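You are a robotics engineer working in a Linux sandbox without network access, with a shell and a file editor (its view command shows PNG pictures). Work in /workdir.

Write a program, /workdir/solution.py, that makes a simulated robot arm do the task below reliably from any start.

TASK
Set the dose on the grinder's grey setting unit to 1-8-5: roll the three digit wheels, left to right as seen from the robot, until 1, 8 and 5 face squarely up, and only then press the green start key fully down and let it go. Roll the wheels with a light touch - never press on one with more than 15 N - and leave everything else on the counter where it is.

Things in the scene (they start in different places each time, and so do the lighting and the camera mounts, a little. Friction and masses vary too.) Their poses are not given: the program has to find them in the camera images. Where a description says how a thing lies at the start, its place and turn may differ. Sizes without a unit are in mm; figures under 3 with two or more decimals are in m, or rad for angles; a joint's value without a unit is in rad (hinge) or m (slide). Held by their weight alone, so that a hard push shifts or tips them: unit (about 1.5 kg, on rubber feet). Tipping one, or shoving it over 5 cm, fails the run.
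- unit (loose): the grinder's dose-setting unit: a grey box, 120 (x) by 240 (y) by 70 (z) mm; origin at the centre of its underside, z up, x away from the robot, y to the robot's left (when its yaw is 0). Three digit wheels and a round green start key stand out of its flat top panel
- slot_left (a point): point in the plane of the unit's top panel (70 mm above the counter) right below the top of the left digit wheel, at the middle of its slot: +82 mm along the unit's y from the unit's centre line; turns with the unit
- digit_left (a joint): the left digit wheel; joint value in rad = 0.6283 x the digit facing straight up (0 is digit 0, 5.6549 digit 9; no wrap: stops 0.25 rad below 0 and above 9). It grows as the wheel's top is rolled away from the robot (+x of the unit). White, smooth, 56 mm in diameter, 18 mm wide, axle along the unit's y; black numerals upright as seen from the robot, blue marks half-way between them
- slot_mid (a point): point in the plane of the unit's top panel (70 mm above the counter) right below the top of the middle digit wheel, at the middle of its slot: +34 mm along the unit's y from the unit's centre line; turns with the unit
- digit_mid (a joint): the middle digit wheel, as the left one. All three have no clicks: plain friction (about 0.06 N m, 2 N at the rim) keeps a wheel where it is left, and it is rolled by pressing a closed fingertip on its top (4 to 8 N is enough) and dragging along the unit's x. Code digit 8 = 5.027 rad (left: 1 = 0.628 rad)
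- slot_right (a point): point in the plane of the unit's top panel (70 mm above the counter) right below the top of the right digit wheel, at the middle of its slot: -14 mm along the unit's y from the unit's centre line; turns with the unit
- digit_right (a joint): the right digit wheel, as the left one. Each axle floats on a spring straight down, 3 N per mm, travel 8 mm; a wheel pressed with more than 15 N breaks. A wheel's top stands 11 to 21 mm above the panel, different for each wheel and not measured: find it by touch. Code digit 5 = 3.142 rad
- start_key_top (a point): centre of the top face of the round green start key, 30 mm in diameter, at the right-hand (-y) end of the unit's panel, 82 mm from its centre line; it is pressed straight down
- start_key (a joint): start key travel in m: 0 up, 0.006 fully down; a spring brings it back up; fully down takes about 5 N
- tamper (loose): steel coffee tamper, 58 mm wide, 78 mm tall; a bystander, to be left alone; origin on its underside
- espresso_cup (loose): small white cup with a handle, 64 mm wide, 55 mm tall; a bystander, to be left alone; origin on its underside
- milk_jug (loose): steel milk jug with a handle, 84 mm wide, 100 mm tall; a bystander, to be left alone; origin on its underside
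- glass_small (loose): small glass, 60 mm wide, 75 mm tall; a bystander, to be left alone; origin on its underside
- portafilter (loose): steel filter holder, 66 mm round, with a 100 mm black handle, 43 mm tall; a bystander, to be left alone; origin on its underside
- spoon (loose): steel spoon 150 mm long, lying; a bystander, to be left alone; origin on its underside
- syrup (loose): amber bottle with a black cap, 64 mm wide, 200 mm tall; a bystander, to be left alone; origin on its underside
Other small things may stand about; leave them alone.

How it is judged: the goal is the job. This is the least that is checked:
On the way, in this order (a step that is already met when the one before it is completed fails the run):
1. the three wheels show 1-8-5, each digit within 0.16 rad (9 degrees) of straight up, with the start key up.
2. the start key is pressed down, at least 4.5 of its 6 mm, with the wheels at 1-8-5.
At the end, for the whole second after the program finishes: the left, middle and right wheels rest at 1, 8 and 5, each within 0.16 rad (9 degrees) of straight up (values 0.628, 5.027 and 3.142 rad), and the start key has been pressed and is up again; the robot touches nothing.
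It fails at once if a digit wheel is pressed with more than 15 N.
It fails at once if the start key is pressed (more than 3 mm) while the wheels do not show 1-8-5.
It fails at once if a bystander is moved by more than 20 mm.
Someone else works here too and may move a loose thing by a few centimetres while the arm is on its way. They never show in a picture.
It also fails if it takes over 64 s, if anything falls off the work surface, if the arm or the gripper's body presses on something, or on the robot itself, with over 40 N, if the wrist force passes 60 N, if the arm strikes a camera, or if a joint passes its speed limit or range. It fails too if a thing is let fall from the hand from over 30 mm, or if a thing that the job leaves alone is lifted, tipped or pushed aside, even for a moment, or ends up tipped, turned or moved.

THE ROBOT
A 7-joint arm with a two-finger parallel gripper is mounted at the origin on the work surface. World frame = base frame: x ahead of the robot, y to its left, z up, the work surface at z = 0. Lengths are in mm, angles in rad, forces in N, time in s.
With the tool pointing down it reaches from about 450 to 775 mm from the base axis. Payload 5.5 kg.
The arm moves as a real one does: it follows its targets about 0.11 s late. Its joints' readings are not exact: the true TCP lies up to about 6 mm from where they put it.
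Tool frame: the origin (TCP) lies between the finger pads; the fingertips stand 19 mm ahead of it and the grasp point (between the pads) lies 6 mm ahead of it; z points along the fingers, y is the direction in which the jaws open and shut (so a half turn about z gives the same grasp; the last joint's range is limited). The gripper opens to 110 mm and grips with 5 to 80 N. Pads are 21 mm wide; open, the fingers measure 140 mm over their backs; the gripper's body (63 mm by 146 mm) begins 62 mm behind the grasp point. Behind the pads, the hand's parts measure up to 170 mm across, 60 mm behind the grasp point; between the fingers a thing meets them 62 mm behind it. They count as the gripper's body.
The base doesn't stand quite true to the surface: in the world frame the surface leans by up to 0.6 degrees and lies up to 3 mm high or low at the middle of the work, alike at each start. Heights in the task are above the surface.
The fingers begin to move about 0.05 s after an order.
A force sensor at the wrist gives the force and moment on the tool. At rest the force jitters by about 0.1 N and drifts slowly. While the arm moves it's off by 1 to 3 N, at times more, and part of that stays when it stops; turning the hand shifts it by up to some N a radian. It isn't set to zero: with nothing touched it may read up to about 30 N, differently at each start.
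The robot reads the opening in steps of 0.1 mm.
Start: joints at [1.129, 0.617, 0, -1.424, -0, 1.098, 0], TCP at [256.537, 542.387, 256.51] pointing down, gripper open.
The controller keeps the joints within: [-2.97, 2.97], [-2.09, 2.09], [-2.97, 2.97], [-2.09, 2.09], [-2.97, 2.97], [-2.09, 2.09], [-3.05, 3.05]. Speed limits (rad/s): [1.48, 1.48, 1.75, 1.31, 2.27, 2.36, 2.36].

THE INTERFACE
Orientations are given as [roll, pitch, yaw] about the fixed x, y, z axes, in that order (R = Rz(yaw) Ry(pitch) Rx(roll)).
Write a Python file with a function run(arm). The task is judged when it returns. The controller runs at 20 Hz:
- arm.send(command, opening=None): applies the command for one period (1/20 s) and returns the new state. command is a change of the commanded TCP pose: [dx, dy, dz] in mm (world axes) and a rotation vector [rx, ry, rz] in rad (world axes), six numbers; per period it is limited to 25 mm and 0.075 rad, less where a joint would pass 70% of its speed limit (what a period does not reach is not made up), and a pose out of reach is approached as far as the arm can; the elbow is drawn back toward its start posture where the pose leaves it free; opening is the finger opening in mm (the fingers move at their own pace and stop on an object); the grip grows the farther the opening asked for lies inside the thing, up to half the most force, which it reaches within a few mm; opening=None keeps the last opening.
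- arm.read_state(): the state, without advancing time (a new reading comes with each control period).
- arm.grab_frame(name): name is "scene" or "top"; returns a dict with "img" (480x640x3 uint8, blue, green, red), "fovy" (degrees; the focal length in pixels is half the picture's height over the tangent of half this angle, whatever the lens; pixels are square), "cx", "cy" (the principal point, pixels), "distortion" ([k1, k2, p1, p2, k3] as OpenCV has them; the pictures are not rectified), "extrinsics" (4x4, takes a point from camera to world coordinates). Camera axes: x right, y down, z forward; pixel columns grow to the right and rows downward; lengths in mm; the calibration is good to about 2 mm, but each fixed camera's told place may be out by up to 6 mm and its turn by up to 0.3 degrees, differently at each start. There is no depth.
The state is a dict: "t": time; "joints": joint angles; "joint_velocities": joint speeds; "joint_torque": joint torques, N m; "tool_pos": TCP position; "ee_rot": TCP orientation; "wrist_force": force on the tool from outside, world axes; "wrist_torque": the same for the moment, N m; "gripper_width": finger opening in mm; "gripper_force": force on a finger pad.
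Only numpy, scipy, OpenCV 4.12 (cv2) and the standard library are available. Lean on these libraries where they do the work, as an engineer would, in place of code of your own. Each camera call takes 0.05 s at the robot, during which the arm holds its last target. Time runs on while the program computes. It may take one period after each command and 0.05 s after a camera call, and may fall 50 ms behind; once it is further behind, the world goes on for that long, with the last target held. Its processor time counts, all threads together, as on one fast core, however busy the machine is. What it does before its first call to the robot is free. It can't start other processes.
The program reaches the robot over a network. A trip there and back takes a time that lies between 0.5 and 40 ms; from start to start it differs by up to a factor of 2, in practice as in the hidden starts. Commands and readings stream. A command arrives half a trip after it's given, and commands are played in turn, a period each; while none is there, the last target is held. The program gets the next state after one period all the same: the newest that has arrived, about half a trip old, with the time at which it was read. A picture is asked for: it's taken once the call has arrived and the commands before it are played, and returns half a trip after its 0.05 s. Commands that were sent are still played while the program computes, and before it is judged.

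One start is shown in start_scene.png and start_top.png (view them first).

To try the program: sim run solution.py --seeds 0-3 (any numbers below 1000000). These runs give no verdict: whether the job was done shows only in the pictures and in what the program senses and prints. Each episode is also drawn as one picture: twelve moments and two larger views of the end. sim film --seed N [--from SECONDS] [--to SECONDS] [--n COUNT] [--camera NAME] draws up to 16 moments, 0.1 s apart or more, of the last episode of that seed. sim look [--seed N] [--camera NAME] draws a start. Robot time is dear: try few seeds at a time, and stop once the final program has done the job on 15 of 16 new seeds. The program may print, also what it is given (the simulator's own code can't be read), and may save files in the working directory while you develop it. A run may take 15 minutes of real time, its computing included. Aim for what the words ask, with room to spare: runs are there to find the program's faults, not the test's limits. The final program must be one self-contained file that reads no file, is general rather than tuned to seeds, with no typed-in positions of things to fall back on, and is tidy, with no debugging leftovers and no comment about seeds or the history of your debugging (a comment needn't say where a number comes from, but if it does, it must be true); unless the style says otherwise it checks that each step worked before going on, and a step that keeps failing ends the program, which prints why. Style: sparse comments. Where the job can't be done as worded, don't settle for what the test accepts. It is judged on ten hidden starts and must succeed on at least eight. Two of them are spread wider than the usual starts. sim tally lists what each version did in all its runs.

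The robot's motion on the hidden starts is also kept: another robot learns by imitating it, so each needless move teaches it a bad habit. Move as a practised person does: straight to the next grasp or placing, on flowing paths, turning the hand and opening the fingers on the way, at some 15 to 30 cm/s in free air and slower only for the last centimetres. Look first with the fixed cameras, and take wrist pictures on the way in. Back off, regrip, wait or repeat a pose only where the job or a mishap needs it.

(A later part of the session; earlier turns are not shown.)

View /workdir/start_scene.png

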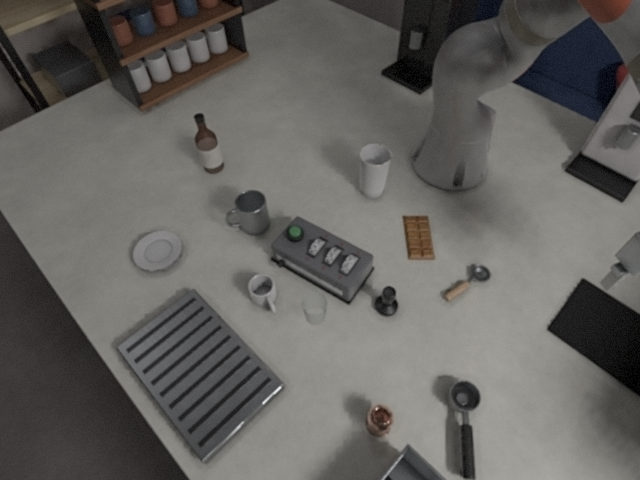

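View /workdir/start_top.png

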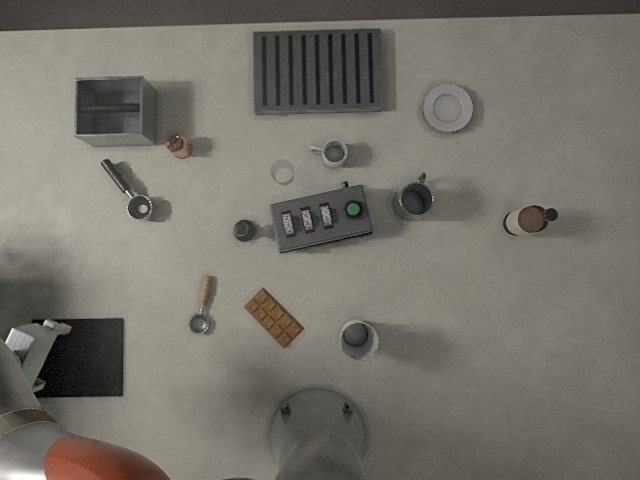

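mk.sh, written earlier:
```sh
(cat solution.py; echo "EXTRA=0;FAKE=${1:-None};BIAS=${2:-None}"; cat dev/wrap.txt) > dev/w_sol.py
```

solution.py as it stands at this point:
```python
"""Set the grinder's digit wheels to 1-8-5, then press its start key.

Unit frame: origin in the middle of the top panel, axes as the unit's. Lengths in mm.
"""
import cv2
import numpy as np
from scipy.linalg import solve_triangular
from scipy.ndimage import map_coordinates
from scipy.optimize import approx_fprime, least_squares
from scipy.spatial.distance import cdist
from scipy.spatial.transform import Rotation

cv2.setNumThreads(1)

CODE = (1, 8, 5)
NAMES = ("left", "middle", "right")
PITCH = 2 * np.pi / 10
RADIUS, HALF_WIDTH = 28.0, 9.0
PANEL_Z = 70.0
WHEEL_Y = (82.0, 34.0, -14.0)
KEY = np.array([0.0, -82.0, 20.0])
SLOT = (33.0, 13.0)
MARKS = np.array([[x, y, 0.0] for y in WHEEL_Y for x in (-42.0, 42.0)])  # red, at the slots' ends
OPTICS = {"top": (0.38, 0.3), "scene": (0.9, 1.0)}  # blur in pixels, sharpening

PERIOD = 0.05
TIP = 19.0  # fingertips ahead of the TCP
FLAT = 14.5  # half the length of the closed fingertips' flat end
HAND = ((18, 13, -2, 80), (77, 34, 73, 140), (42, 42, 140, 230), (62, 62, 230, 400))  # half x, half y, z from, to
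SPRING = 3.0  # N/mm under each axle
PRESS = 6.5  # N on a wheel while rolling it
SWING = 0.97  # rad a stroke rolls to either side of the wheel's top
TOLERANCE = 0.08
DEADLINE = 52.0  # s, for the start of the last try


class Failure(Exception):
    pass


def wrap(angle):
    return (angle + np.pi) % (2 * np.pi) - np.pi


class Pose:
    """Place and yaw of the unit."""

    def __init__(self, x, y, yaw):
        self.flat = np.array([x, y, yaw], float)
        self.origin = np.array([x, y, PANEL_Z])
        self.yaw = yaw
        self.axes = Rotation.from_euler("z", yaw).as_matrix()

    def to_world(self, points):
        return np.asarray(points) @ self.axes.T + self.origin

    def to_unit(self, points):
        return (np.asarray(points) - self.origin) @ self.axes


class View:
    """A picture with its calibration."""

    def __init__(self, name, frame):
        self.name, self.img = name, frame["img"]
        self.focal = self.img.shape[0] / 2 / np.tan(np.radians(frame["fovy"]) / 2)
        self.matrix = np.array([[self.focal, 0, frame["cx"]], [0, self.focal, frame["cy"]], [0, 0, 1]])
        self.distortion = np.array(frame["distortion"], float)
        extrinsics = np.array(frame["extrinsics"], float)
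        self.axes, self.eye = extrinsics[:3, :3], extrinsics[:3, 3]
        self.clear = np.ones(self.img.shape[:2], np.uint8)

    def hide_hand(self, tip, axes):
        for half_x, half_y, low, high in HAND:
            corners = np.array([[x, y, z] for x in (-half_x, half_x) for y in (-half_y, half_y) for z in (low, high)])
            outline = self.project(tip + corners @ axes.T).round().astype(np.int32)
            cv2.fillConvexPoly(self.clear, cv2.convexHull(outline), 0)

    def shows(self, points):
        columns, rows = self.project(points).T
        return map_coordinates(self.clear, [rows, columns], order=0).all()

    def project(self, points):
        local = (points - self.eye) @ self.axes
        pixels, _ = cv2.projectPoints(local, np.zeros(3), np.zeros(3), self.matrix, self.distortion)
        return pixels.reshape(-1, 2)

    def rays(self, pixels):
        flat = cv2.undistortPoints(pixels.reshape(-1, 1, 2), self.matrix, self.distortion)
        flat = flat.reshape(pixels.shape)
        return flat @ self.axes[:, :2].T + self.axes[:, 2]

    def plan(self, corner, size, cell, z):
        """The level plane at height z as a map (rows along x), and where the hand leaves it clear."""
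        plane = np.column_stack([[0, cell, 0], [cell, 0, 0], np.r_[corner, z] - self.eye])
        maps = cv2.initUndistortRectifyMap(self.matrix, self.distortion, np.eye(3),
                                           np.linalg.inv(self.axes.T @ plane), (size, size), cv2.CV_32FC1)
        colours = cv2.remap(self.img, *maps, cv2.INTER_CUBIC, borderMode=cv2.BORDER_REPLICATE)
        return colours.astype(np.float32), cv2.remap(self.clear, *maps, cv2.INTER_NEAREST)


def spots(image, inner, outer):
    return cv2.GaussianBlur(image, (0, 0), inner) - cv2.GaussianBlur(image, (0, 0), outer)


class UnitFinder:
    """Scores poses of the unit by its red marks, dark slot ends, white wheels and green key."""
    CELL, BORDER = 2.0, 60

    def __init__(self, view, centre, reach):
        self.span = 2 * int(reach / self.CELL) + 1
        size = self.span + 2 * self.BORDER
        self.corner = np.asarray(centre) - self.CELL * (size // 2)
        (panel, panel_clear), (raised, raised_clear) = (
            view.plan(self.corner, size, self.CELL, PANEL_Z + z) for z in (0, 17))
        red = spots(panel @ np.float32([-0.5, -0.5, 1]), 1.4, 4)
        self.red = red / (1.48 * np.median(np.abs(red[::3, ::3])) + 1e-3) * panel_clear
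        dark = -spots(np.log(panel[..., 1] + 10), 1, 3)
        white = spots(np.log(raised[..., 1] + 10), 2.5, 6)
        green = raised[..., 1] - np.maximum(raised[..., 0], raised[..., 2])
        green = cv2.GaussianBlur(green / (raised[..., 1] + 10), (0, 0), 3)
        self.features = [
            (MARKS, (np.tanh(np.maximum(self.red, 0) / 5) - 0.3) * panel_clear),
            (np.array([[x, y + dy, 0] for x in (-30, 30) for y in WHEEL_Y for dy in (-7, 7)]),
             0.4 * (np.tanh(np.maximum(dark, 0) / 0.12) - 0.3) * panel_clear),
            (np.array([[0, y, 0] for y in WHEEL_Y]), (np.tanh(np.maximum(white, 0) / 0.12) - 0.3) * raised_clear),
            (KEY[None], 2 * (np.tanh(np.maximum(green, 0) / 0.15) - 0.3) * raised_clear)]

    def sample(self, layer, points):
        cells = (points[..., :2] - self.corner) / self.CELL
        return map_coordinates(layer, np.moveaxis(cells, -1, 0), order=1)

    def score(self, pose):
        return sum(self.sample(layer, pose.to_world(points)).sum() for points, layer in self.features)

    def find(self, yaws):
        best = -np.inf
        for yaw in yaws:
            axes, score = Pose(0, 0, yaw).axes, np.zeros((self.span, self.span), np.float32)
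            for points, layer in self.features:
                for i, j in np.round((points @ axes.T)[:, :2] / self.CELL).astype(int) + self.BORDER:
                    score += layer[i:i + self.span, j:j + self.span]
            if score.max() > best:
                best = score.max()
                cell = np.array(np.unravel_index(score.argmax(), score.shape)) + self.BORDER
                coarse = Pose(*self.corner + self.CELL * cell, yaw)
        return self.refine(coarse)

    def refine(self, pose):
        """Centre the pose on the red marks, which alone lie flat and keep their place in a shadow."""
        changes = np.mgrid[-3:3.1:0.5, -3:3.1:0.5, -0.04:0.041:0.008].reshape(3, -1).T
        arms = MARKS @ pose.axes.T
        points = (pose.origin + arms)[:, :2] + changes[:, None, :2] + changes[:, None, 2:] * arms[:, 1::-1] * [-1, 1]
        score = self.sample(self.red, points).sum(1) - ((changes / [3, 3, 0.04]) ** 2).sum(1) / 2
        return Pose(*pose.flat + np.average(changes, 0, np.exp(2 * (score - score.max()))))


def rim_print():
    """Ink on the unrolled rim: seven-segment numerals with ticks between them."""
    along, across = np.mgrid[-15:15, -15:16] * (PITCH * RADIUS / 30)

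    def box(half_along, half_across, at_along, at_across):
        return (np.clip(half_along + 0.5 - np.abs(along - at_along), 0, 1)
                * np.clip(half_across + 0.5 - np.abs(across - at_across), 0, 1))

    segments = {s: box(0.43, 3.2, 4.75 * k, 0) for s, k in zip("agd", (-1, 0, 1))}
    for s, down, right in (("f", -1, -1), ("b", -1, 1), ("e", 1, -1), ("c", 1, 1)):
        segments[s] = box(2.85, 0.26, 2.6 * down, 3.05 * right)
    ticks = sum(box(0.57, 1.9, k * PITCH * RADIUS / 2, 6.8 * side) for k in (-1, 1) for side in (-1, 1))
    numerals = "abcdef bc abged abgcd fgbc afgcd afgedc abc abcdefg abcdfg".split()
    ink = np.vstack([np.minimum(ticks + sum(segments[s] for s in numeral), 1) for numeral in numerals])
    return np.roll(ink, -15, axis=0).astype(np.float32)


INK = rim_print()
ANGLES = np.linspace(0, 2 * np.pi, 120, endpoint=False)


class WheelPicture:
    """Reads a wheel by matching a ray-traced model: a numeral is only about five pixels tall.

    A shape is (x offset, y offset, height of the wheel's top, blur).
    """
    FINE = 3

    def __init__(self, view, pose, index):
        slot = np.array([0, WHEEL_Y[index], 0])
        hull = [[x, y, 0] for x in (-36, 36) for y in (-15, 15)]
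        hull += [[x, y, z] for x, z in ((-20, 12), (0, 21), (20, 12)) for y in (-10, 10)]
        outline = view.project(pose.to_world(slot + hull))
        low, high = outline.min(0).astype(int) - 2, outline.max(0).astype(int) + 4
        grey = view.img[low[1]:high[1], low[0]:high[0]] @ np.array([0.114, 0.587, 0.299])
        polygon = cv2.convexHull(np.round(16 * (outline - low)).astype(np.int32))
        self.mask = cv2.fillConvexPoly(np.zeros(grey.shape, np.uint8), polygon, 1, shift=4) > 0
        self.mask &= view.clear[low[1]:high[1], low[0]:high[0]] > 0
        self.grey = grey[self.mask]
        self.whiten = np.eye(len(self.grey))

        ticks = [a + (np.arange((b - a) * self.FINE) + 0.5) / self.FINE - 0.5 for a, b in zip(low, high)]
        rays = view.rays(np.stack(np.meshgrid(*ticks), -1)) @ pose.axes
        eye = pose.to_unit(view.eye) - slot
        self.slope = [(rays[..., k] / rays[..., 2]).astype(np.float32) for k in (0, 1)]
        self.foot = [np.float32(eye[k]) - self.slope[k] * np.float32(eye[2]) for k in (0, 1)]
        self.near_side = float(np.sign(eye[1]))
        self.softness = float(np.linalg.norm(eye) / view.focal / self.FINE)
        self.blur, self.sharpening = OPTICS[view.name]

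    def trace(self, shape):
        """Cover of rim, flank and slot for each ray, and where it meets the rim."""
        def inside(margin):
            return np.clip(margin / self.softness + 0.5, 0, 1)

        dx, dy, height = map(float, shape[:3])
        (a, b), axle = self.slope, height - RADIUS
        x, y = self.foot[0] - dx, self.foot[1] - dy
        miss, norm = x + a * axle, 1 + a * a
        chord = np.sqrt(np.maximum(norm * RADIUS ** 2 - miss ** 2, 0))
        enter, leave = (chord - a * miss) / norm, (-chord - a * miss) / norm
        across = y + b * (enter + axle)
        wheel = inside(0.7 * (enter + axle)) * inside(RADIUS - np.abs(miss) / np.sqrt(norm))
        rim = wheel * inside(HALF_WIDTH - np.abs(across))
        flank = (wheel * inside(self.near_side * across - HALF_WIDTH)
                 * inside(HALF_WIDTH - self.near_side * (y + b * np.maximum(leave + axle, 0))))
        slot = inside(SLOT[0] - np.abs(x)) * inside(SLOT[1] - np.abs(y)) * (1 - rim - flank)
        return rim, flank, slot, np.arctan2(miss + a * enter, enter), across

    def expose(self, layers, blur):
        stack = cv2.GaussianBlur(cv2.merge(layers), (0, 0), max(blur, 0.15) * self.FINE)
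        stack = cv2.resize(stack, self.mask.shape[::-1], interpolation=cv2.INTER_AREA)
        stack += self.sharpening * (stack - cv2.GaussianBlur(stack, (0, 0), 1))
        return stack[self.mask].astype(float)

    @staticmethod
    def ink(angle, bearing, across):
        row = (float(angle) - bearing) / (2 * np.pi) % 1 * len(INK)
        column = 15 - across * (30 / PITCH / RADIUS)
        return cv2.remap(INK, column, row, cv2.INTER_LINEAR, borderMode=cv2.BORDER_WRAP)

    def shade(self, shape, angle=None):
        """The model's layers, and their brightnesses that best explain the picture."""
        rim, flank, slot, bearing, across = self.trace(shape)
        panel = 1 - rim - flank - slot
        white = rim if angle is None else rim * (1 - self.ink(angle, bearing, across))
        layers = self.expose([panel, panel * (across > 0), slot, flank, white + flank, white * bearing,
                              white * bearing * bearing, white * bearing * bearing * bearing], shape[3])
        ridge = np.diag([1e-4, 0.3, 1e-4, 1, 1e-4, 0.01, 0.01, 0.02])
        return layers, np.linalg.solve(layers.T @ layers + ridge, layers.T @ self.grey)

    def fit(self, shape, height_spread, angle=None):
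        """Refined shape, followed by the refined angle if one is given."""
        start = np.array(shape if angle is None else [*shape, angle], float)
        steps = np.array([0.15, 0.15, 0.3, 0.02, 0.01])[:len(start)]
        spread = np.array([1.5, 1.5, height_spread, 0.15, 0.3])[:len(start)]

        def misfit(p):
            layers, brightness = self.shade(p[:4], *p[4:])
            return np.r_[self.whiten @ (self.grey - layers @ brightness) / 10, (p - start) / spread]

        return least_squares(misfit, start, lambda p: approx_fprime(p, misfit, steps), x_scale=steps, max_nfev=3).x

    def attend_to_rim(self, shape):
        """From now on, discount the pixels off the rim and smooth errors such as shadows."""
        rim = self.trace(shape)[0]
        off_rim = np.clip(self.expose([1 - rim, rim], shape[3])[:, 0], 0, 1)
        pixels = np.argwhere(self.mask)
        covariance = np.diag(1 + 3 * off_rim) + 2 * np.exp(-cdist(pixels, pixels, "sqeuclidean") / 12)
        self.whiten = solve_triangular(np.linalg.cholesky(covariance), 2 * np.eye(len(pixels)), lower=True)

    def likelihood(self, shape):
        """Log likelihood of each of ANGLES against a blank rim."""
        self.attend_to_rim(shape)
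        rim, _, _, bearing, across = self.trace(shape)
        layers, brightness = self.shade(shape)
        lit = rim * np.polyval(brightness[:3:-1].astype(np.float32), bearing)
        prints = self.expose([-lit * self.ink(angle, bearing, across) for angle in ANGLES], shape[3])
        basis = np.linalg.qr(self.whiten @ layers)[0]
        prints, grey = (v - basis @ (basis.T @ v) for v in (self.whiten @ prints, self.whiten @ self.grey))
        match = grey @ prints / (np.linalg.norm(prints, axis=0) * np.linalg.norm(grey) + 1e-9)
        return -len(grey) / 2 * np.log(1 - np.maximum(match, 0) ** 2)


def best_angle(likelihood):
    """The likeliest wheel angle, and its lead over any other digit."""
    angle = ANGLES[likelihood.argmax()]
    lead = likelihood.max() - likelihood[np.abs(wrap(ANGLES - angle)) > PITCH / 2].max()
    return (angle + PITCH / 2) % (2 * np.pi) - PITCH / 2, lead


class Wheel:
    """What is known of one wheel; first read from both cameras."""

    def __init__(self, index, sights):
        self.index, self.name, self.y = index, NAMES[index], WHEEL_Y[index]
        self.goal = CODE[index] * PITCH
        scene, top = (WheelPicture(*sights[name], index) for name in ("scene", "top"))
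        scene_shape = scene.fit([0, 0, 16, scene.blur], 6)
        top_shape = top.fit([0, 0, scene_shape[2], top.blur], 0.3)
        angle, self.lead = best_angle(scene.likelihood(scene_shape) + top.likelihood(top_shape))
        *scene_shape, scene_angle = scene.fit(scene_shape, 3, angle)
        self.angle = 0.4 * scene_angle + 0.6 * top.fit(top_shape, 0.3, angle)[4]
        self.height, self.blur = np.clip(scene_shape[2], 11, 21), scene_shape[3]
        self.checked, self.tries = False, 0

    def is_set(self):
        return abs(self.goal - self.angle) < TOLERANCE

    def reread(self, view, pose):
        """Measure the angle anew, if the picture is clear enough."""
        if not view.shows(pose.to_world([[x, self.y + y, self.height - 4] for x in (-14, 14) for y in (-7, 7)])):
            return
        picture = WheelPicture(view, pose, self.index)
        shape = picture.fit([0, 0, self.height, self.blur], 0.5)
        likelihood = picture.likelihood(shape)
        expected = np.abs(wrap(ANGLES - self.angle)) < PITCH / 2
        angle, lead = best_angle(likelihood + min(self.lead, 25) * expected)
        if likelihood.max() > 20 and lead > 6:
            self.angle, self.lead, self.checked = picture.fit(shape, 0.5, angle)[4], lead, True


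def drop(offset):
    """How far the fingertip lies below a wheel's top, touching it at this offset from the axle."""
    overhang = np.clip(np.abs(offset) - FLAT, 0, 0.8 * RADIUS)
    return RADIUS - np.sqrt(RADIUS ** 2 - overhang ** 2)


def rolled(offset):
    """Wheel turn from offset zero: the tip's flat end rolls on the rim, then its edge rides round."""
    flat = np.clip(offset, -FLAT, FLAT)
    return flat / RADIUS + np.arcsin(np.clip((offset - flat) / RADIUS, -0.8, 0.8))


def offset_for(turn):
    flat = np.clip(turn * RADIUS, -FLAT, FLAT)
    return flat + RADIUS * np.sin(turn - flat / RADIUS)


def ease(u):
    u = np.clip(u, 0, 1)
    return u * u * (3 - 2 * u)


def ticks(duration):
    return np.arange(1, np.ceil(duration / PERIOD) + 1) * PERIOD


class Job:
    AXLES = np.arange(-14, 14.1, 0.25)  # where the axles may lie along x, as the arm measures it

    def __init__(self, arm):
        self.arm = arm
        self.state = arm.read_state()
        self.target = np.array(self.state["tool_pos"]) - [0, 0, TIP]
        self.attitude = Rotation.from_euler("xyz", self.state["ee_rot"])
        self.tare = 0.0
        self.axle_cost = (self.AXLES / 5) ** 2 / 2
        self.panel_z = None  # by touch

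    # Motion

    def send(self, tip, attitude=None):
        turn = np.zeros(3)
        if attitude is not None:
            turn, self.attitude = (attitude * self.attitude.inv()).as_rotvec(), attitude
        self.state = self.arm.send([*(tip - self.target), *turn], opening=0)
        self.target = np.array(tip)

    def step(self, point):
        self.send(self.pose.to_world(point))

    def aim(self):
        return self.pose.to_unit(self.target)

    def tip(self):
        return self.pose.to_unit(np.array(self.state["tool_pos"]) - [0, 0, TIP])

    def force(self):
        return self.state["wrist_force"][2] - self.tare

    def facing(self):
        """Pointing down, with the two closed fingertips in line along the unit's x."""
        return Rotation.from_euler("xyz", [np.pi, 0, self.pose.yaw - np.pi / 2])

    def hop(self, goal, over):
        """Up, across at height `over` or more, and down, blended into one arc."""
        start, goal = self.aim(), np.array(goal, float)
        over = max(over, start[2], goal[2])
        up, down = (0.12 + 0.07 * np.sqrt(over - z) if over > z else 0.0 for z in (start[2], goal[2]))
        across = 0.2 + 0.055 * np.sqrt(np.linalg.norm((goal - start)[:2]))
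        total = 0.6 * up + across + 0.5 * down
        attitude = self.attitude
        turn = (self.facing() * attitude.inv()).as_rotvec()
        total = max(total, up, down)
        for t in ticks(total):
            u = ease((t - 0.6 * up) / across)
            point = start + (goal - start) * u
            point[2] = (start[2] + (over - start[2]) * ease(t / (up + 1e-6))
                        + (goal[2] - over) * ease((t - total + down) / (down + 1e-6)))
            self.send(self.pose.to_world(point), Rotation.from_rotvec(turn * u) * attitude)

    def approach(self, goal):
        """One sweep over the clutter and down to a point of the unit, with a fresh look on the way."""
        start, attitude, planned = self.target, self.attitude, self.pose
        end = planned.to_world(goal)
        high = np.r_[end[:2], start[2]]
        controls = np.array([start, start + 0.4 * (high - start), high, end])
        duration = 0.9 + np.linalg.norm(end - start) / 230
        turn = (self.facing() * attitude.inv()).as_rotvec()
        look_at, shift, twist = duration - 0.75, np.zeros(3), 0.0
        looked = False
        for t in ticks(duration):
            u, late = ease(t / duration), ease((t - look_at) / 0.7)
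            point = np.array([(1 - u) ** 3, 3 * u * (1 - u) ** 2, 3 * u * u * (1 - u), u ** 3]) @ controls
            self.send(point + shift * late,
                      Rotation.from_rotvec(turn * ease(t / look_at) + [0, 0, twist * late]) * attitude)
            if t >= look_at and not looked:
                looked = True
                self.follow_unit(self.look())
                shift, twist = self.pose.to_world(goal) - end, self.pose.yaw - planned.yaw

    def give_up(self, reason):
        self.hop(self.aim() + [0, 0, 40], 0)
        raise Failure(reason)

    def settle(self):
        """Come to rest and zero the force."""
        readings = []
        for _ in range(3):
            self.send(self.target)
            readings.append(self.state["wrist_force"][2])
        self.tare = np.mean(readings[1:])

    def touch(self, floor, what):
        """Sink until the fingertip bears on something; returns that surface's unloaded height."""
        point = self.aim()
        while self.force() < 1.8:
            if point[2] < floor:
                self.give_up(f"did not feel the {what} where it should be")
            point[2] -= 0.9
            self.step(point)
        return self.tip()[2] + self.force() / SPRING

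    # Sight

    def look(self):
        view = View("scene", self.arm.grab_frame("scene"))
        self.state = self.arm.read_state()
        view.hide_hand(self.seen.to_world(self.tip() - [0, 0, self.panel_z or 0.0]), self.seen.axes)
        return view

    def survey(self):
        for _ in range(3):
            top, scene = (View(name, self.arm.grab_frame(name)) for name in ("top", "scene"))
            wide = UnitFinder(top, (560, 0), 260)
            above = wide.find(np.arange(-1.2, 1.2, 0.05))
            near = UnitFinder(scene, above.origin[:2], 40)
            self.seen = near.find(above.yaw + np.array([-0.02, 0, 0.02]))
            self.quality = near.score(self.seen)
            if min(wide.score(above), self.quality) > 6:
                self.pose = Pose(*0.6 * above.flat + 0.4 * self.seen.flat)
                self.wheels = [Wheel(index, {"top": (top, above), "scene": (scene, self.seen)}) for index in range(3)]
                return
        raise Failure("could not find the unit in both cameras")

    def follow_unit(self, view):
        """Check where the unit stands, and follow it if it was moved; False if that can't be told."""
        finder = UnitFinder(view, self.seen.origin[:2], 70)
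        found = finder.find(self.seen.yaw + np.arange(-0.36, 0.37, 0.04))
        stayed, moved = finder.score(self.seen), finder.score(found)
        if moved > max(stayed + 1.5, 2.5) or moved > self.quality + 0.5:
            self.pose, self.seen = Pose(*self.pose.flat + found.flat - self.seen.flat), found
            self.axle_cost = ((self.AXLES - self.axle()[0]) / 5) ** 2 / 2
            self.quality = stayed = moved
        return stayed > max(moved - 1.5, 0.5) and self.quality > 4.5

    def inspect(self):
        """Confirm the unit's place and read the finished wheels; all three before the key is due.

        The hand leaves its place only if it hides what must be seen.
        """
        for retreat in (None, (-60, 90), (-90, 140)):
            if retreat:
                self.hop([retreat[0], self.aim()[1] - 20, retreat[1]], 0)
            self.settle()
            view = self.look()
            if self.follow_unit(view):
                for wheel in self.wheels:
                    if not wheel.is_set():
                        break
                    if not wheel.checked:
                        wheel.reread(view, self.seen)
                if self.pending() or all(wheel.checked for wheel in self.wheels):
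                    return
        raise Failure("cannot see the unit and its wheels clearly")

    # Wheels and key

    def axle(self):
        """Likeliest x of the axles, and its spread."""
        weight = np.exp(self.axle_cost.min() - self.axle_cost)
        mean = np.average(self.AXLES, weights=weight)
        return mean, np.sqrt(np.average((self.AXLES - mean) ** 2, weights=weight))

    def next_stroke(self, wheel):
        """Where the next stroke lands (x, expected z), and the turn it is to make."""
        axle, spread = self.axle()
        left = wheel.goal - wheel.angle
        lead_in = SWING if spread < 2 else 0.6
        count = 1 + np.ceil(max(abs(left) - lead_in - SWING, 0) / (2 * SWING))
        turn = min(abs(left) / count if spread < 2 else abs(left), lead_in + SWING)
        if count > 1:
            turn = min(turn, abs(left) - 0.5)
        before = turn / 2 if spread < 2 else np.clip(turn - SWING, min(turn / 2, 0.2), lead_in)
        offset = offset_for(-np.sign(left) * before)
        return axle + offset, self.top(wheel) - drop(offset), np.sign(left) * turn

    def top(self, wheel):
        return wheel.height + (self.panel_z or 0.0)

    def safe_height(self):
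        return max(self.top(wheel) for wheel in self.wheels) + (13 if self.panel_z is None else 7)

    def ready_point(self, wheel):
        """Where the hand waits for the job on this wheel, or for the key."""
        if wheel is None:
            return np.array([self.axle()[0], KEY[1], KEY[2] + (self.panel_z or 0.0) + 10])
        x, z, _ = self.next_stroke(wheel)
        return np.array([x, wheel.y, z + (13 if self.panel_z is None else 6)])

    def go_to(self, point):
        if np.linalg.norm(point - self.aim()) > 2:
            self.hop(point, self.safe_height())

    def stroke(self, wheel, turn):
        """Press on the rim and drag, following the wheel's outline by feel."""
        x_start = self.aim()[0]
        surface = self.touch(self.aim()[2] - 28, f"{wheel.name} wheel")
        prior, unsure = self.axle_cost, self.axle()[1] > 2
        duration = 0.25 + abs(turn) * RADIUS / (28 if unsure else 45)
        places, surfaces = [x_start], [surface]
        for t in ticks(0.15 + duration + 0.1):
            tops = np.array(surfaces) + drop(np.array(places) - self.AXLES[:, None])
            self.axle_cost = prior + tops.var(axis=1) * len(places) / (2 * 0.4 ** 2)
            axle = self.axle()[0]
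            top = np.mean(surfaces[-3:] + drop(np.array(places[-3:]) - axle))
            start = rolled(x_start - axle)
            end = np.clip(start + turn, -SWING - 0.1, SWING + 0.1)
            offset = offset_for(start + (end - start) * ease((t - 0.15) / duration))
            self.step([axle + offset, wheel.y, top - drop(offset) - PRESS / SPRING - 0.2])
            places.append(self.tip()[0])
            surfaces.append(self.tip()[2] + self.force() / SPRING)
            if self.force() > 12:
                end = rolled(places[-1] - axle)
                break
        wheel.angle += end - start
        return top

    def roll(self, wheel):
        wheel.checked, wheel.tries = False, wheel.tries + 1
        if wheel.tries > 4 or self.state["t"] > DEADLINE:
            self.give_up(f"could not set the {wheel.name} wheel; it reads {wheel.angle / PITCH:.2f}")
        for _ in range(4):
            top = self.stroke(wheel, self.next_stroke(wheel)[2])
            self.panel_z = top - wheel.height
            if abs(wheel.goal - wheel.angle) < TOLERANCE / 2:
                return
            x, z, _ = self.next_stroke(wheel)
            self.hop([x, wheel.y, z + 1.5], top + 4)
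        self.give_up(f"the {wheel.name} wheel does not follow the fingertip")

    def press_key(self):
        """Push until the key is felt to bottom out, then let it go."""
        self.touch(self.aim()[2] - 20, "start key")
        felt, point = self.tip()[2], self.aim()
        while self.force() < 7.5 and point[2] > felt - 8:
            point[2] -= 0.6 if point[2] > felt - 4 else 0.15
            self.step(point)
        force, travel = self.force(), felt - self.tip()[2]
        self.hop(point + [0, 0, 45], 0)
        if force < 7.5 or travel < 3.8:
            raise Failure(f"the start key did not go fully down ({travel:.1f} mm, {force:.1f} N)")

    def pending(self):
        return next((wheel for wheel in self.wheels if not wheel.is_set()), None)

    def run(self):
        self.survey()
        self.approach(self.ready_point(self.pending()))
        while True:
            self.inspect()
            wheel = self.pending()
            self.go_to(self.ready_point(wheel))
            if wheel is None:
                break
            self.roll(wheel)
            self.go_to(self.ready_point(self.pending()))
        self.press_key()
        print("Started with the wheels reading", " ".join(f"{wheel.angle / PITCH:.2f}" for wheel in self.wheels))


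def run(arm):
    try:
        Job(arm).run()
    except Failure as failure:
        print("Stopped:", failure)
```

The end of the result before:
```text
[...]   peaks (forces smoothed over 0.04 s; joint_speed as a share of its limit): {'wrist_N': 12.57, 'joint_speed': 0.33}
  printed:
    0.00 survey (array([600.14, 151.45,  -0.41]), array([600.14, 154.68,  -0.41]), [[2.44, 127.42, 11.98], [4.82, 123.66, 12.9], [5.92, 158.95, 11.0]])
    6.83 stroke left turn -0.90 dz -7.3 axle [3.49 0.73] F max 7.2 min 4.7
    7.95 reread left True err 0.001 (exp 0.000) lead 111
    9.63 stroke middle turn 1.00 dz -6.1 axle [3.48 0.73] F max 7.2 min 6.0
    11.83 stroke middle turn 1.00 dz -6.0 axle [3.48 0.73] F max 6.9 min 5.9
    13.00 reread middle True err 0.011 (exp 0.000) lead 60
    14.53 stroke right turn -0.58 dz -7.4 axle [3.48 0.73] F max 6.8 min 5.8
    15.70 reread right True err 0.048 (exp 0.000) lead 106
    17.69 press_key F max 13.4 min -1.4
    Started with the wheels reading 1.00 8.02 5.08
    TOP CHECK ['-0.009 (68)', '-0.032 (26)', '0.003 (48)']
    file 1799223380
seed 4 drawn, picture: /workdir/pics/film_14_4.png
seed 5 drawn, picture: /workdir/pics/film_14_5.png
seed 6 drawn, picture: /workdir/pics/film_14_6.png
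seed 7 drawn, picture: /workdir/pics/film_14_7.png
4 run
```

```bash
cd /workdir; cat > dev/bias.py <<'E'
import sys;sys.path[:0]=['dev','.']
import solution as V,pickle,numpy as np,cv2,time,glob
np.set_printoptions(suppress=True,precision=3,linewidth=180)
A=[]
for p in sorted(glob.glob('data/r_*'))[3:]:
    log,fr=pickle.load(open(p,'rb'));seen=V.Pose(*fr[-1]['seen'])
    for a,b in((fr[0],fr[1]),(fr[-1],fr[-2])):
        t=V.View('top',a['f']);s=V.View('scene',b['f']);tp=V.UnitFinder(t,seen.origin[:2],40).find(seen.yaw+np.array([-.02,0,.02]))
        for k in range(3):
            h=fr[-1]['wheels'][k]['height'];P=V.WheelPicture(t,tp,k);sh=P.fit([0,0,h,P.blur],.3);Q=V.WheelPicture(s,seen,k);sq=Q.fit([0,0,h,Q.blur],.5)
            an,_=V.best_angle(P.likelihood(sh)+Q.likelihood(sq));x=P.fit(sh,.3,an);y=Q.fit(sq,.5,an);z=y
            for _ in range(3):z=Q.fit(z[:4],3,z[4])
            A.append([an/.6283,y[4]-x[4],z[4]-x[4],x[0],y[0],z[0],z[1],z[2]-h,z[3]]);print(a is fr[0],k,np.array(A[-1]))
A=np.array(A).reshape(-1,2,3,9);print(A.mean((0,2)),A.std((0,2)))
E
python3 dev/bias.py
```

View /workdir/pics/film_9_135.png

```text
True 0 [ 4.333  0.066  0.066 -1.032 -1.931 -1.931 -0.353 -0.099  0.989]
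True 1 [ 5.083  0.011  0.005 -0.196 -0.816 -0.627  0.141 -0.033  1.023]
True 2 [ 5.333  0.023  0.084 -0.842 -1.672 -2.249  0.006  1.218  1.065]
False 0 [ 1.     0.03   0.03  -1.394 -1.689 -1.689 -0.187 -1.038  0.979]
False 1 [ 8.084  0.04   0.014 -0.19  -1.136 -0.783 -0.147 -0.296  1.072]
False 2 [ 5.     0.04   0.036 -0.596 -1.85  -1.711 -0.003 -0.047  1.041]
True 0 [2.75  0.008 0.008 0.554 0.575 0.575 0.476 0.021 0.928]
True 1 [ 5.333  0.036  0.036  0.338  0.096  0.165 -0.189 -0.04   0.854]
True 2 [ 3.5    0.008  0.016  0.172  0.582  0.567 -0.141 -0.113  0.874]
False 0 [ 1.     0.024  0.024  0.623 -0.013 -0.013  0.336 -0.247  0.938]
False 1 [ 8.     0.002  0.001  0.637  0.288  0.307 -0.144  0.068  0.868]
False 2 [ 5.     0.023  0.02   0.682  0.641  0.777 -0.32  -0.462  0.873]
True 0 [ 3.333  0.025  0.025  0.831  0.211  0.161 -0.165  0.004  0.957]
True 1 [ 6.334 -0.004 -0.004  0.776  0.35   0.322 -0.386 -0.214  0.932]
True 2 [ 4.75   0.037  0.048  1.263  0.847  0.543  0.16  -0.252  0.916]
False 0 [ 1.     0.037  0.037  0.496 -0.128 -0.14   0.119  0.419  0.935]
False 1 [8.    0.019 0.019 0.607 0.203 0.203 0.106 0.818 0.937]
False 2 [ 5.     0.051  0.051  0.685 -0.163 -0.163 -0.065 -0.362  0.949]
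True 0 [ 3.5    0.002  0.006 -0.112 -0.191 -0.227  0.36  -0.068  0.9  ]
True 1 [ 5.333  0.011  0.012  0.097 -0.091 -0.085  0.19   0.089  0.877]
True 2 [ 3.583  0.028  0.032  0.005 -0.35  -0.353  0.103 -0.038  0.917]
False 0 [ 1.083  0.027  0.027  0.147 -0.242 -0.244  0.289 -0.096  0.899]
False 1 [ 8.084 -0.01  -0.016 -0.224 -0.04  -0.094  0.045 -0.519  0.872]
False 2 [ 5.     0.023  0.023  0.116 -0.369 -0.369 -0.264 -0.182  0.917]
True 0 [ 4.417  0.028  0.027  0.232  0.238  0.326  0.389 -0.035  0.928]
True 1 [5.667 0.027 0.027 0.745 0.108 0.108 0.117 0.009 0.894]
True 2 [ 3.917  0.041  0.041  0.712  0.167  0.167 -0.172 -0.018  0.92 ]
False 0 [ 1.     0.041  0.04   0.608  0.078  0.07   0.406 -0.131  0.919]
False 1 [ 8.     0.047  0.045  0.421 -0.275 -0.13  -0.087  0.096  0.881]
False 2 [ 5.     0.045  0.045  0.823  0.146  0.142 -0.042  0.447  0.928]
True 0 [ 2.417  0.012  0.011 -0.277 -0.084  0.016 -0.708  0.009  0.965]
True 1 [ 4.833  0.02   0.011 -0.049 -0.239  0.117 -0.516  0.493  0.948]
True 2 [ 5.917  0.037  0.04   0.558 -0.177 -0.299 -0.527 -0.73   0.907]
False 0 [ 1.     0.011  0.011  0.209  0.135  0.135 -0.754 -0.216  0.966]
False 1 [ 8.     0.04   0.041  0.306 -0.084 -0.101 -0.504  0.585  0.934]
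False 2 [ 5.     0.041  0.046  0.242 -0.456 -0.383 -0.629 -0.732  0.953]
[[ 4.463  0.023  0.027  0.21  -0.132 -0.15  -0.068  0.011  0.933]
 [ 4.681  0.029  0.027  0.233 -0.275 -0.233 -0.103 -0.105  0.937]] [[1.087 0.016 0.022 0.572 0.699 0.757 0.33  0.366 0.051]
 [2.873 0.016 0.017 0.538 0.637 0.607 0.306 0.453 0.053]]
```

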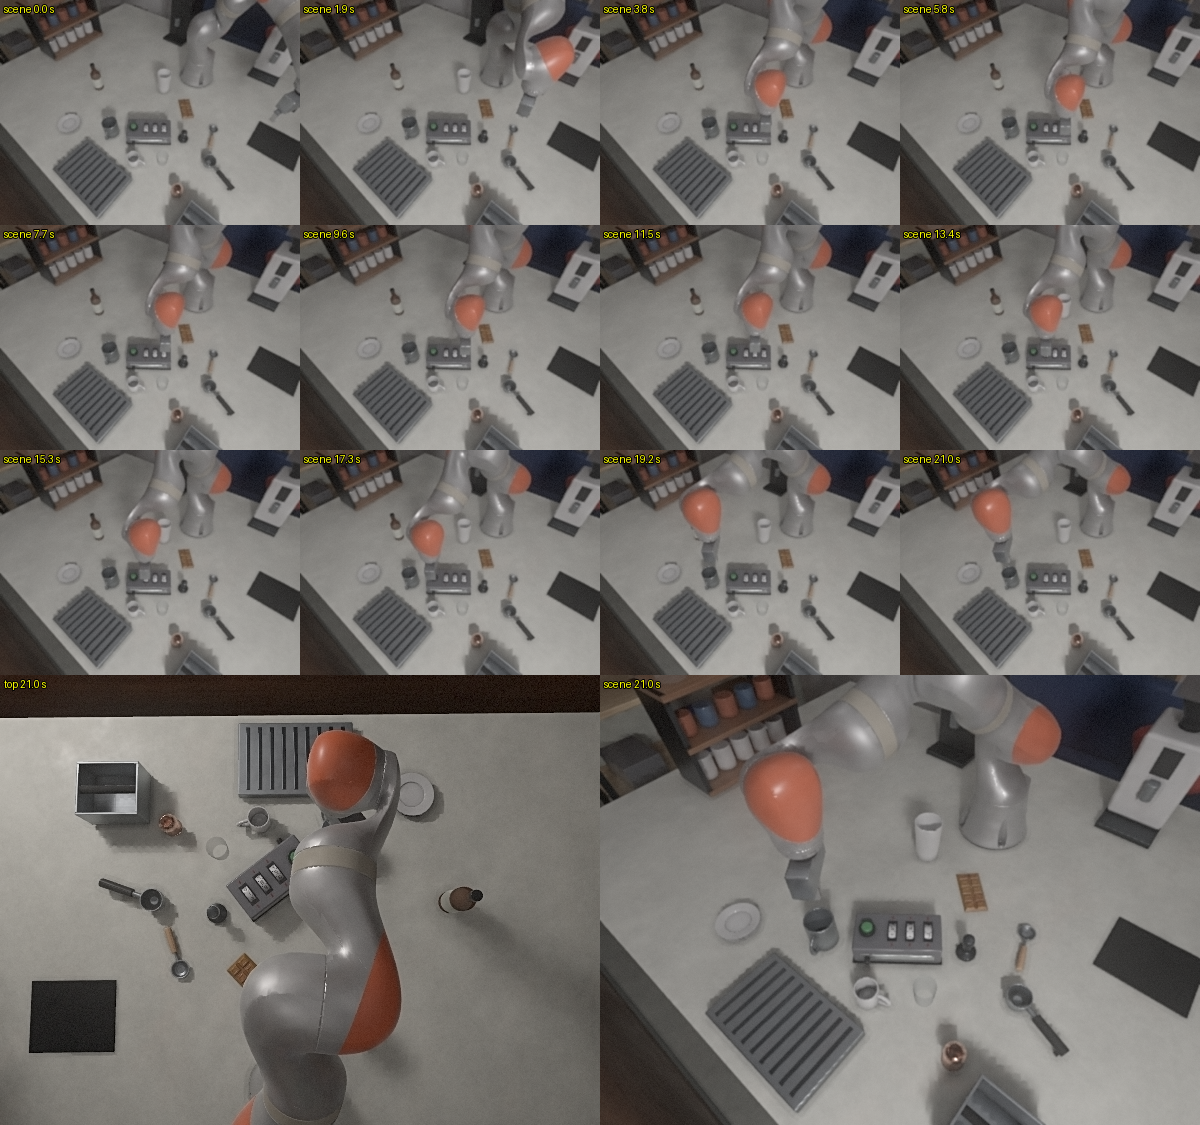

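```bash
cd /workdir; python3 - <<'E'
s=open('solution.py').read()
def rep(a,b):
    global s
    assert s.count(a)==1,(a,s.count(a));s=s.replace(a,b)
rep("        self.angle = 0.4 * scene_angle + 0.6 * top.fit(top_shape, 0.3, angle)[4]\n","        self.angle = 0.25 * scene_angle + 0.75 * top.fit(top_shape, 0.3, angle)[4]\n        self.parallax = np.clip(scene_angle - self.angle, -0.04, 0.04)\n")
rep("            self.angle, self.lead, self.checked = picture.fit(shape, 0.5, angle)[4], lead, True\n","            self.angle = picture.fit(shape, 0.5, angle)[4] - self.parallax\n            self.lead, self.checked = lead, True\n")
open('solution.py','w').write(s)
E
sh dev/mk.sh "(25,-25,.12,0)" "(9,7)"; sim run dev/w_sol.py --seeds 8; sh dev/mk.sh "(-22,28,-.1,1)" "(-9,-7)"; sim run dev/w_sol.py --seeds 9;  sh dev/mk.sh "(20,-30,.1,1)"; sim run dev/w_sol.py --seeds 147
```

```text
seed 8: ran (24.4 s, 0.82 s of it while the program computed)
  peaks (forces smoothed over 0.04 s; joint_speed as a share of its limit): {'wrist_N': 12.31, 'joint_speed': 0.36}
  printed:
    0.00 survey (array([602.56, 220.21,   0.03]), array([606.83, 222.  ,   0.02]), [[2.69, 79.39, 14.3], [5.12, 90.28, 14.34], [3.06, 137.7, 16.84]])
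    2.87 follow_unit (np.True_, np.float32(6.3268104), array([-26.49,  23.94,  -0.1 ]))
    6.78 stroke left turn -1.06 dz -8.5 axle [-6.7   2.17] F max 6.8 min 5.9
    7.95 reread left True err 0.015 (exp 0.000) lead 82
    10.36 stroke middle turn 1.31 dz -7.2 axle [-12.14   0.28] F max 7.3 min 4.0
    12.41 stroke middle turn 0.59 dz -7.0 axle [-12.14   0.28] F max 7.4 min 5.7
    13.57 follow_unit (np.True_, np.float32(7.5203943), array([ 1.47,  0.99, -0.02]))
    13.57 reread middle True err -0.004 (exp 0.000) lead 96
    16.56 stroke right turn 1.22 dz -6.9 axle [-13.94   0.12] F max 7.3 min 4.0
    18.21 stroke right turn 0.07 dz -6.5 axle [-13.94   0.12] F max 7.1 min 6.2
    19.32 follow_unit (np.True_, np.float32(9.190625), array([0.08, 0.31, 0.  ]))
    19.32 reread right True err 0.031 (exp 0.000) lead 86
    21.52 press_key F max 12.9 min -0.8
    Started with the wheels reading 1.02 7.99 5.05
    TOP CHECK ['0.013 (33)', '0.012 (33)', '0.025 (14)']
    file 1799223483
seed 8 drawn, picture: /workdir/pics/film_15_8.png
1 run
seed 9: ran (23.02 s, 0.71 s of it while the program computed)
  peaks (forces smoothed over 0.04 s; joint_speed as a share of its limit): {'wrist_N': 9.67, 'joint_speed': 0.4}
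  printed:
    0.00 survey (array([617.91,  41.03,  -0.07]), array([613.26,  43.09,  -0.07]), [[3.43, 110.15, 11.0], [6.13, 48.29, 11.6], [3.54, 107.56, 19.58]])
    4.12 follow_unit (np.False_, np.float32(3.9043524), array([ 22.24, -25.2 ,   0.04]))
    5.39 follow_unit (np.True_, np.float32(10.146809), array([-0.17, -2.72,  0.06]))
    9.74 stroke left turn -1.53 dz -6.6 axle [5.25 0.3 ] F max 7.4 min 5.3
    11.44 stroke left turn -0.09 dz -6.7 axle [5.25 0.3 ] F max 6.8 min 6.0
    12.70 reread left True err 0.015 (exp 0.000) lead 86
    14.48 stroke middle turn 1.17 dz -6.4 axle [5.24 0.3 ] F max 7.2 min 5.4
    15.69 reread middle True err -0.025 (exp 0.000) lead 52
    17.32 stroke right turn 0.92 dz -5.5 axle [5.24 0.3 ] F max 7.1 min 6.2
    18.43 reread right True err 0.011 (exp 0.000) lead 85
    20.16 press_key F max 10.6 min -0.6
    Started with the wheels reading 1.02 7.96 5.02
    TOP CHECK ['0.045 (47)', '-0.620 (5)', '-0.007 (31)']
    file 1799223524
seed 9 drawn, picture: /workdir/pics/film_16_9.png
1 run
seed 147: ran (22.66 s, 0.68 s of it while the program computed)
  peaks (forces smoothed over 0.04 s; joint_speed as a share of its limit): {'wrist_N': 10.94, 'joint_speed': 0.56}
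  printed:
    0.00 survey (array([517.07, 130.95,   0.63]), array([518.83, 129.2 ,   0.63]), [[3.03, 105.6, 13.63], [4.52, 105.99, 11.91], [6.72, 64.9, 16.15]])
    3.67 follow_unit (np.True_, np.float32(6.7689257), array([-19.85,  30.07,  -0.1 ]))
    7.58 stroke left turn -1.27 dz -7.0 axle [0.16 0.42] F max 7.5 min 5.7
    8.79 reread left False err 0.000 (exp 0.000) lead 106
    10.54 stroke middle turn 1.09 dz -7.3 axle [0.17 0.42] F max 7.5 min 6.2
    12.79 stroke middle turn 1.09 dz -7.3 axle [0.18 0.42] F max 7.5 min 6.0
    13.96 follow_unit (np.True_, np.float32(7.31312), array([-0.27,  0.66, -0.01]))
    13.96 reread left True err -0.002 (exp 0.000) lead 136
    13.96 reread middle False err 0.000 (exp 0.000) lead 106
    16.61 stroke right turn -1.08 dz -5.3 axle [0.16 0.62] F max 7.1 min 5.6
    17.77 follow_unit (np.True_, np.float32(9.251678), array([ 0.04, -0.79,  0.01]))
    17.77 reread middle True err -0.038 (exp 0.000) lead 58
    17.77 reread right True err 0.019 (exp 0.000) lead 70
    19.68 press_key F max 11.5 min -1.2
    Started with the wheels reading 1.00 7.94 5.03
    TOP CHECK ['0.009 (32)', '-0.026 (33)', '0.009 (33)']
    file 1799223563
seed 147 drawn, picture: /workdir/pics/film_17_147.png
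1 run
```

```bash
cd /workdir; cat > dev/c9.py <<'E'
import sys;sys.path[:0]=['dev','.']
import solution as V,pickle,numpy as np,cv2,time,glob
np.set_printoptions(suppress=True,precision=0,linewidth=180)
log,fr=pickle.load(open(glob.glob('data/r_179922352[34]*')[0],'rb'));seen=V.Pose(*fr[-1]['seen']);T=[]
for f in(fr[0],fr[1],fr[-2],fr[-1]):
    v=V.View(f['name'],f['f']);p=V.UnitFinder(v,seen.origin[:2],40).find(seen.yaw+np.array([-.02,0,.02]));h=fr[-1]['wheels'][1]['height']
    P=V.WheelPicture(v,p,1);sh=P.fit([0,0,h,P.blur],.3);l=P.likelihood(sh);print(f['name'],f['t'],np.roll(l,6).reshape(10,12).max(1))
    u,w=v.project(p.to_world([[0,34,8]]))[0].astype(int);T.append(cv2.resize(np.clip(v.img[w-25:w+25,u-35:u+35]*1.4,0,255).astype(np.uint8),None,fx=12,fy=12,interpolation=cv2.INTER_LANCZOS4))
cv2.imwrite('z.png',np.vstack([np.hstack(T[:2]),np.hstack(T[:1:-1])]))
E
python3 dev/c9.py
```

View /workdir/z.png

```text
top 0.0 [ 90.  53.  39.  63.  44.  51.  95. 106.  48.  98.]
scene 0.0 [ 99.  42.  88.  71.  73.  90. 199.  56. 122. 117.]
scene 18.375 [ 46.  46. 139.  60.  59.  62.  66.  40. 170.  76.]
top 21.5583 [49. 53. 66. 40. 40. 51. 65. 76. 71. 67.]
```

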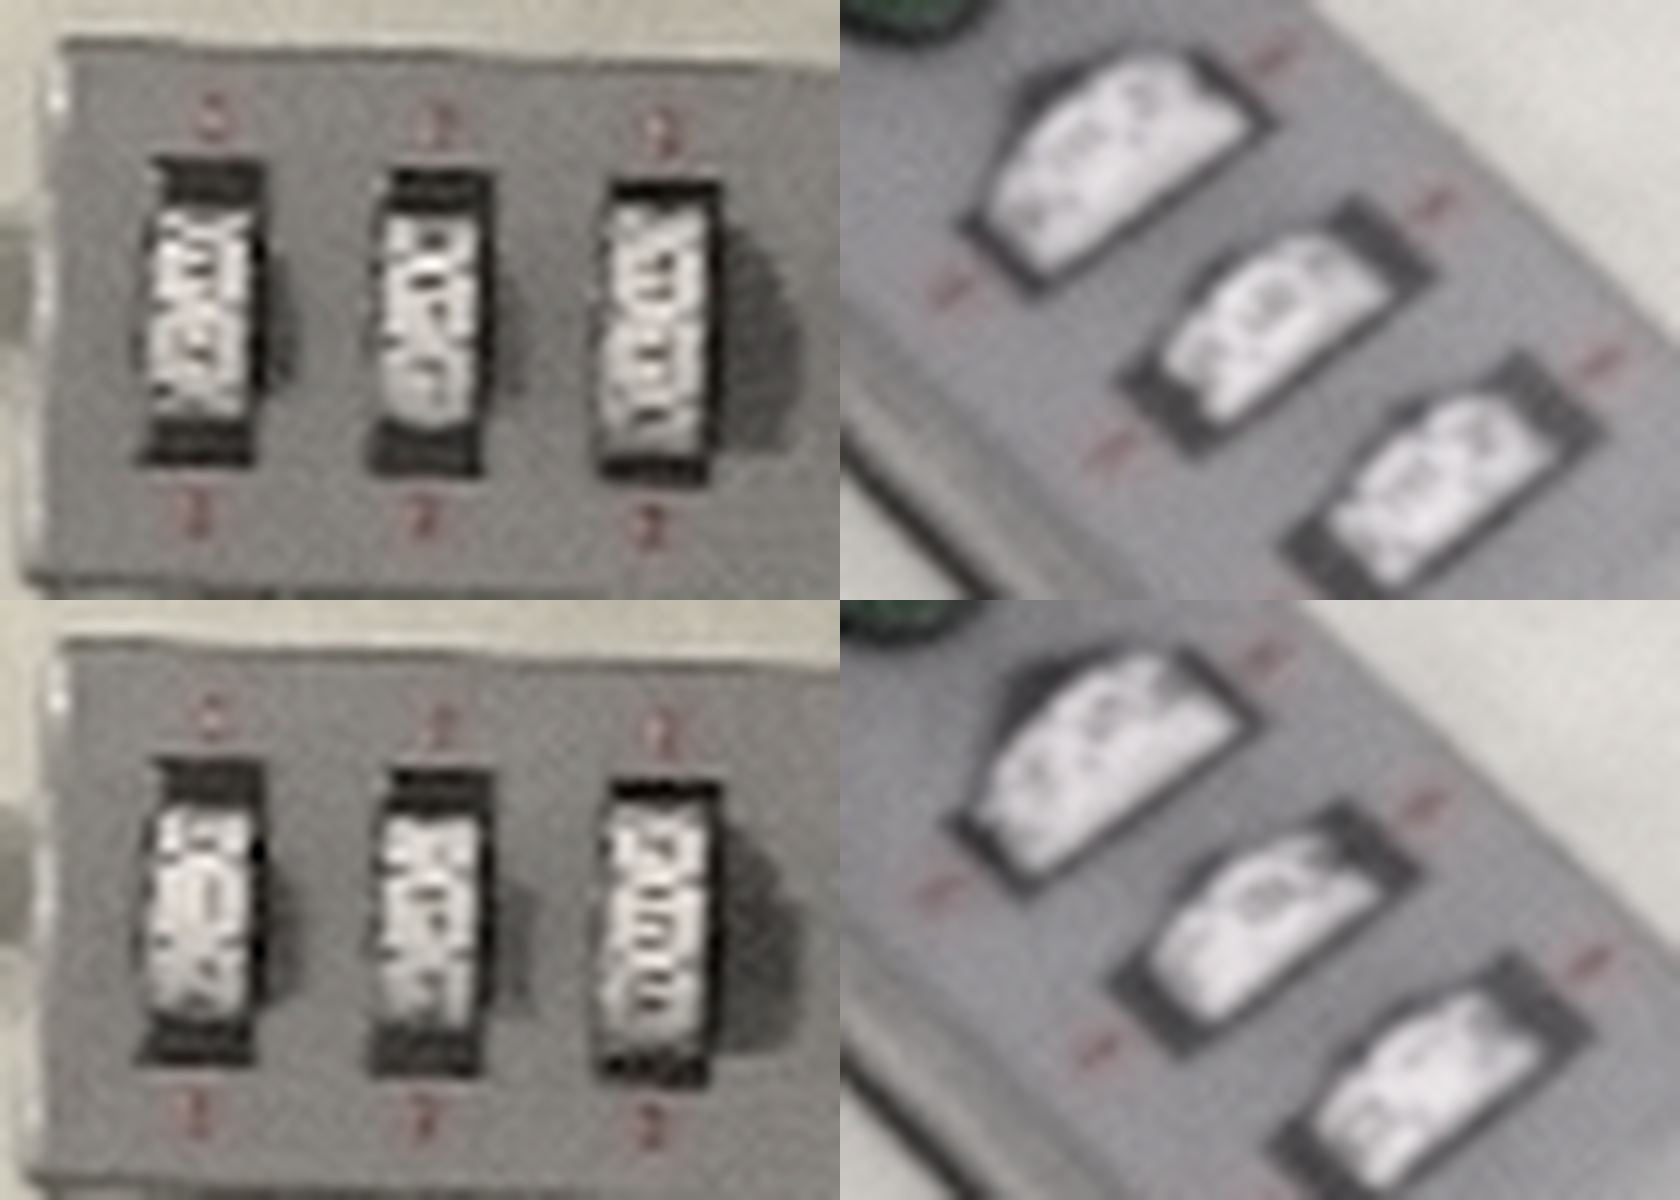

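```bash
cd /workdir; sh dev/mk.sh; sim run dev/w_sol.py --seeds 177; cat > dev/j.py <<'E'
import pickle,numpy as np,glob
np.set_printoptions(suppress=True,precision=2,linewidth=180)
for p in sorted(glob.glob('data/r_*'))[3:]:
    log,fr=pickle.load(open(p,'rb'));Z=np.array([l[1]['tool_pos'] for l in log]);F=np.array([l[1]['wrist_force'][2]-l[2] for l in log]);Q=np.array([l[1]['joints'] for l in log])
    k=len(F)-70+F[-70:].argmax();j=k
    while F[j-1]>1.2:j-=1
    az=np.arctan2(Z[k,1],Z[k,0]);r=np.hypot(Z[:k,0],Z[:k,1])
    print(log[-1][3],'rmin %.0f rmax %.0f'%(r.min(),r.max()),np.abs(Q[:k]).max(0),'q7 %.2f pred %.2f'%(Q[k,6],az-log[-1][3][2]-np.pi/2),'key travel %.1f'%(Z[j,2]-Z[k,2]),F[j:k+1].round(1))
E
python3 dev/j.py
```

```text
seed 177: ran (24.45 s, 0.68 s of it while the program computed)
  peaks (forces smoothed over 0.04 s; joint_speed as a share of its limit): {'wrist_N': 13.91, 'joint_speed': 0.42}
  printed:
    0.00 survey (array([437.13,  -5.45,   0.12]), array([435.08,  -7.36,   0.12]), [[4.54, 131.16, 16.87], [5.39, 61.06, 11.58], [5.84, 51.89, 17.56]])
    7.26 stroke left turn -1.57 dz -5.8 axle [-5.6   0.45] F max 8.9 min 5.9
    9.26 stroke left turn -0.65 dz -5.4 axle [-5.6   0.45] F max 7.1 min 5.8
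    10.47 reread left True err 0.158 (exp 0.000) lead 93
    12.58 stroke left turn -0.16 dz -5.5 axle [-5.6   0.45] F max 7.0 min 6.3
    13.80 reread left True err -0.005 (exp 0.000) lead 80
    15.87 stroke middle turn 1.64 dz -5.1 axle [-5.7   0.29] F max 9.3 min 2.3
    17.02 reread middle True err -0.047 (exp 0.000) lead 103
    18.39 stroke right turn -0.53 dz -4.0 axle [-5.7   0.29] F max 7.1 min 6.1
    19.51 reread right True err 0.035 (exp 0.000) lead 77
    21.57 press_key F max 15.1 min -0.7
    Started with the wheels reading 0.99 7.93 5.06
    TOP CHECK ['-0.007 (42)', '-0.068 (32)', '0.022 (56)']
    file 1799223666
seed 177 drawn, picture: /workdir/pics/film_18_177.png
1 run
[595.    48.48   0.65] rmin 526 rmax 643 [1.13 0.92 0.08 1.73 0.06 1.1  2.25] q7 -2.25 pred -2.25 key travel 6.2 [ 1.8  2.6  2.7  2.9  3.4  3.9  3.9  3.9  4.2  4.6  4.7  4.6  4.8  4.8  4.9  4.8  4.9  7.  10.1 12.5]
[ 547.18 -161.61   -0.66] rmin 483 rmax 610 [1.13 0.86 0.16 1.81 0.11 1.1  1.33] q7 -1.33 pred -1.33 key travel 6.0 [ 1.8  1.9  2.4  2.8  3.2  3.4  3.6  4.   4.   4.   4.4  4.1  4.2  4.5  4.6  4.6  5.   8.8 12.3]
[639.91  74.39  -0.28] rmin 571 rmax 692 [1.13 1.02 0.04 1.53 0.03 1.1  1.3 ] q7 -1.30 pred -1.30 key travel 5.7 [ 1.6  2.4  3.1  3.1  3.6  4.   4.   4.5  4.8  4.8  5.   4.8  7.1 10.2 12.9]
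[511.46 -62.03   0.02] rmin 471 rmax 600 [1.13 0.73 0.06 1.88 0.04 1.1  1.87] q7 -1.87 pred -1.87 key travel 5.8 [ 1.8  2.3  2.9  3.1  3.6  4.1  4.   4.8  4.8  4.5  5.   4.8  6.1 10.2 13.2]
[559.07 -60.45  -0.61] rmin 515 rmax 620 [1.13 0.87 0.12 1.73 0.09 1.1  1.21] q7 -1.21 pred -1.21 key travel 6.1 [ 1.3  1.7  2.6  2.8  3.3  3.6  4.1  4.4  4.3  5.   9.9 13.6]
[600.14 151.45  -0.41] rmin 576 rmax 676 [1.13 0.99 0.04 1.59 0.03 1.1  1.03] q7 -1.03 pred -1.03 key travel 5.4 [ 1.8  2.9  3.   3.8  3.9  4.2  4.1  4.5  4.7  4.7  4.5  4.8  5.   5.1  6.7 10.4 13.4]
[610.5  228.67   0.03] rmin 592 rmax 687 [1.13 1.01 0.05 1.45 0.04 1.11 1.36] q7 -1.36 pred -1.36 key travel 6.0 [ 1.4  1.5  2.2  3.1  3.4  3.9  4.   4.2  4.5  6.4 10.1 12.9]
[607.95  35.69  -0.07] rmin 553 rmax 640 [1.13 0.92 0.03 1.59 0.02 1.1  1.58] q7 -1.58 pred -1.58 key travel 5.6 [ 1.8  2.1  2.8  3.   4.   4.3  4.2  4.2  4.9  7.6 10.6]
[516.99 130.89   0.63] rmin 483 rmax 600 [1.13 0.78 0.1  1.88 0.07 1.1  2.07] q7 -2.07 pred -2.08 key travel 5.5 [ 1.7  2.4  2.9  3.2  4.   4.1  4.1  4.5  4.4  4.7  4.8  8.6 11.5]
[437.13  -5.45   0.12] rmin 410 rmax 600 [1.13 0.63 0.05 2.09 0.04 1.1  1.88] q7 -1.88 pred -1.88 key travel 5.9 [ 2.   2.5  2.5  3.5  3.5  4.   4.   4.   4.2  4.4  4.6  4.6  4.8  4.9  5.   7.2 12.  15.1]
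```

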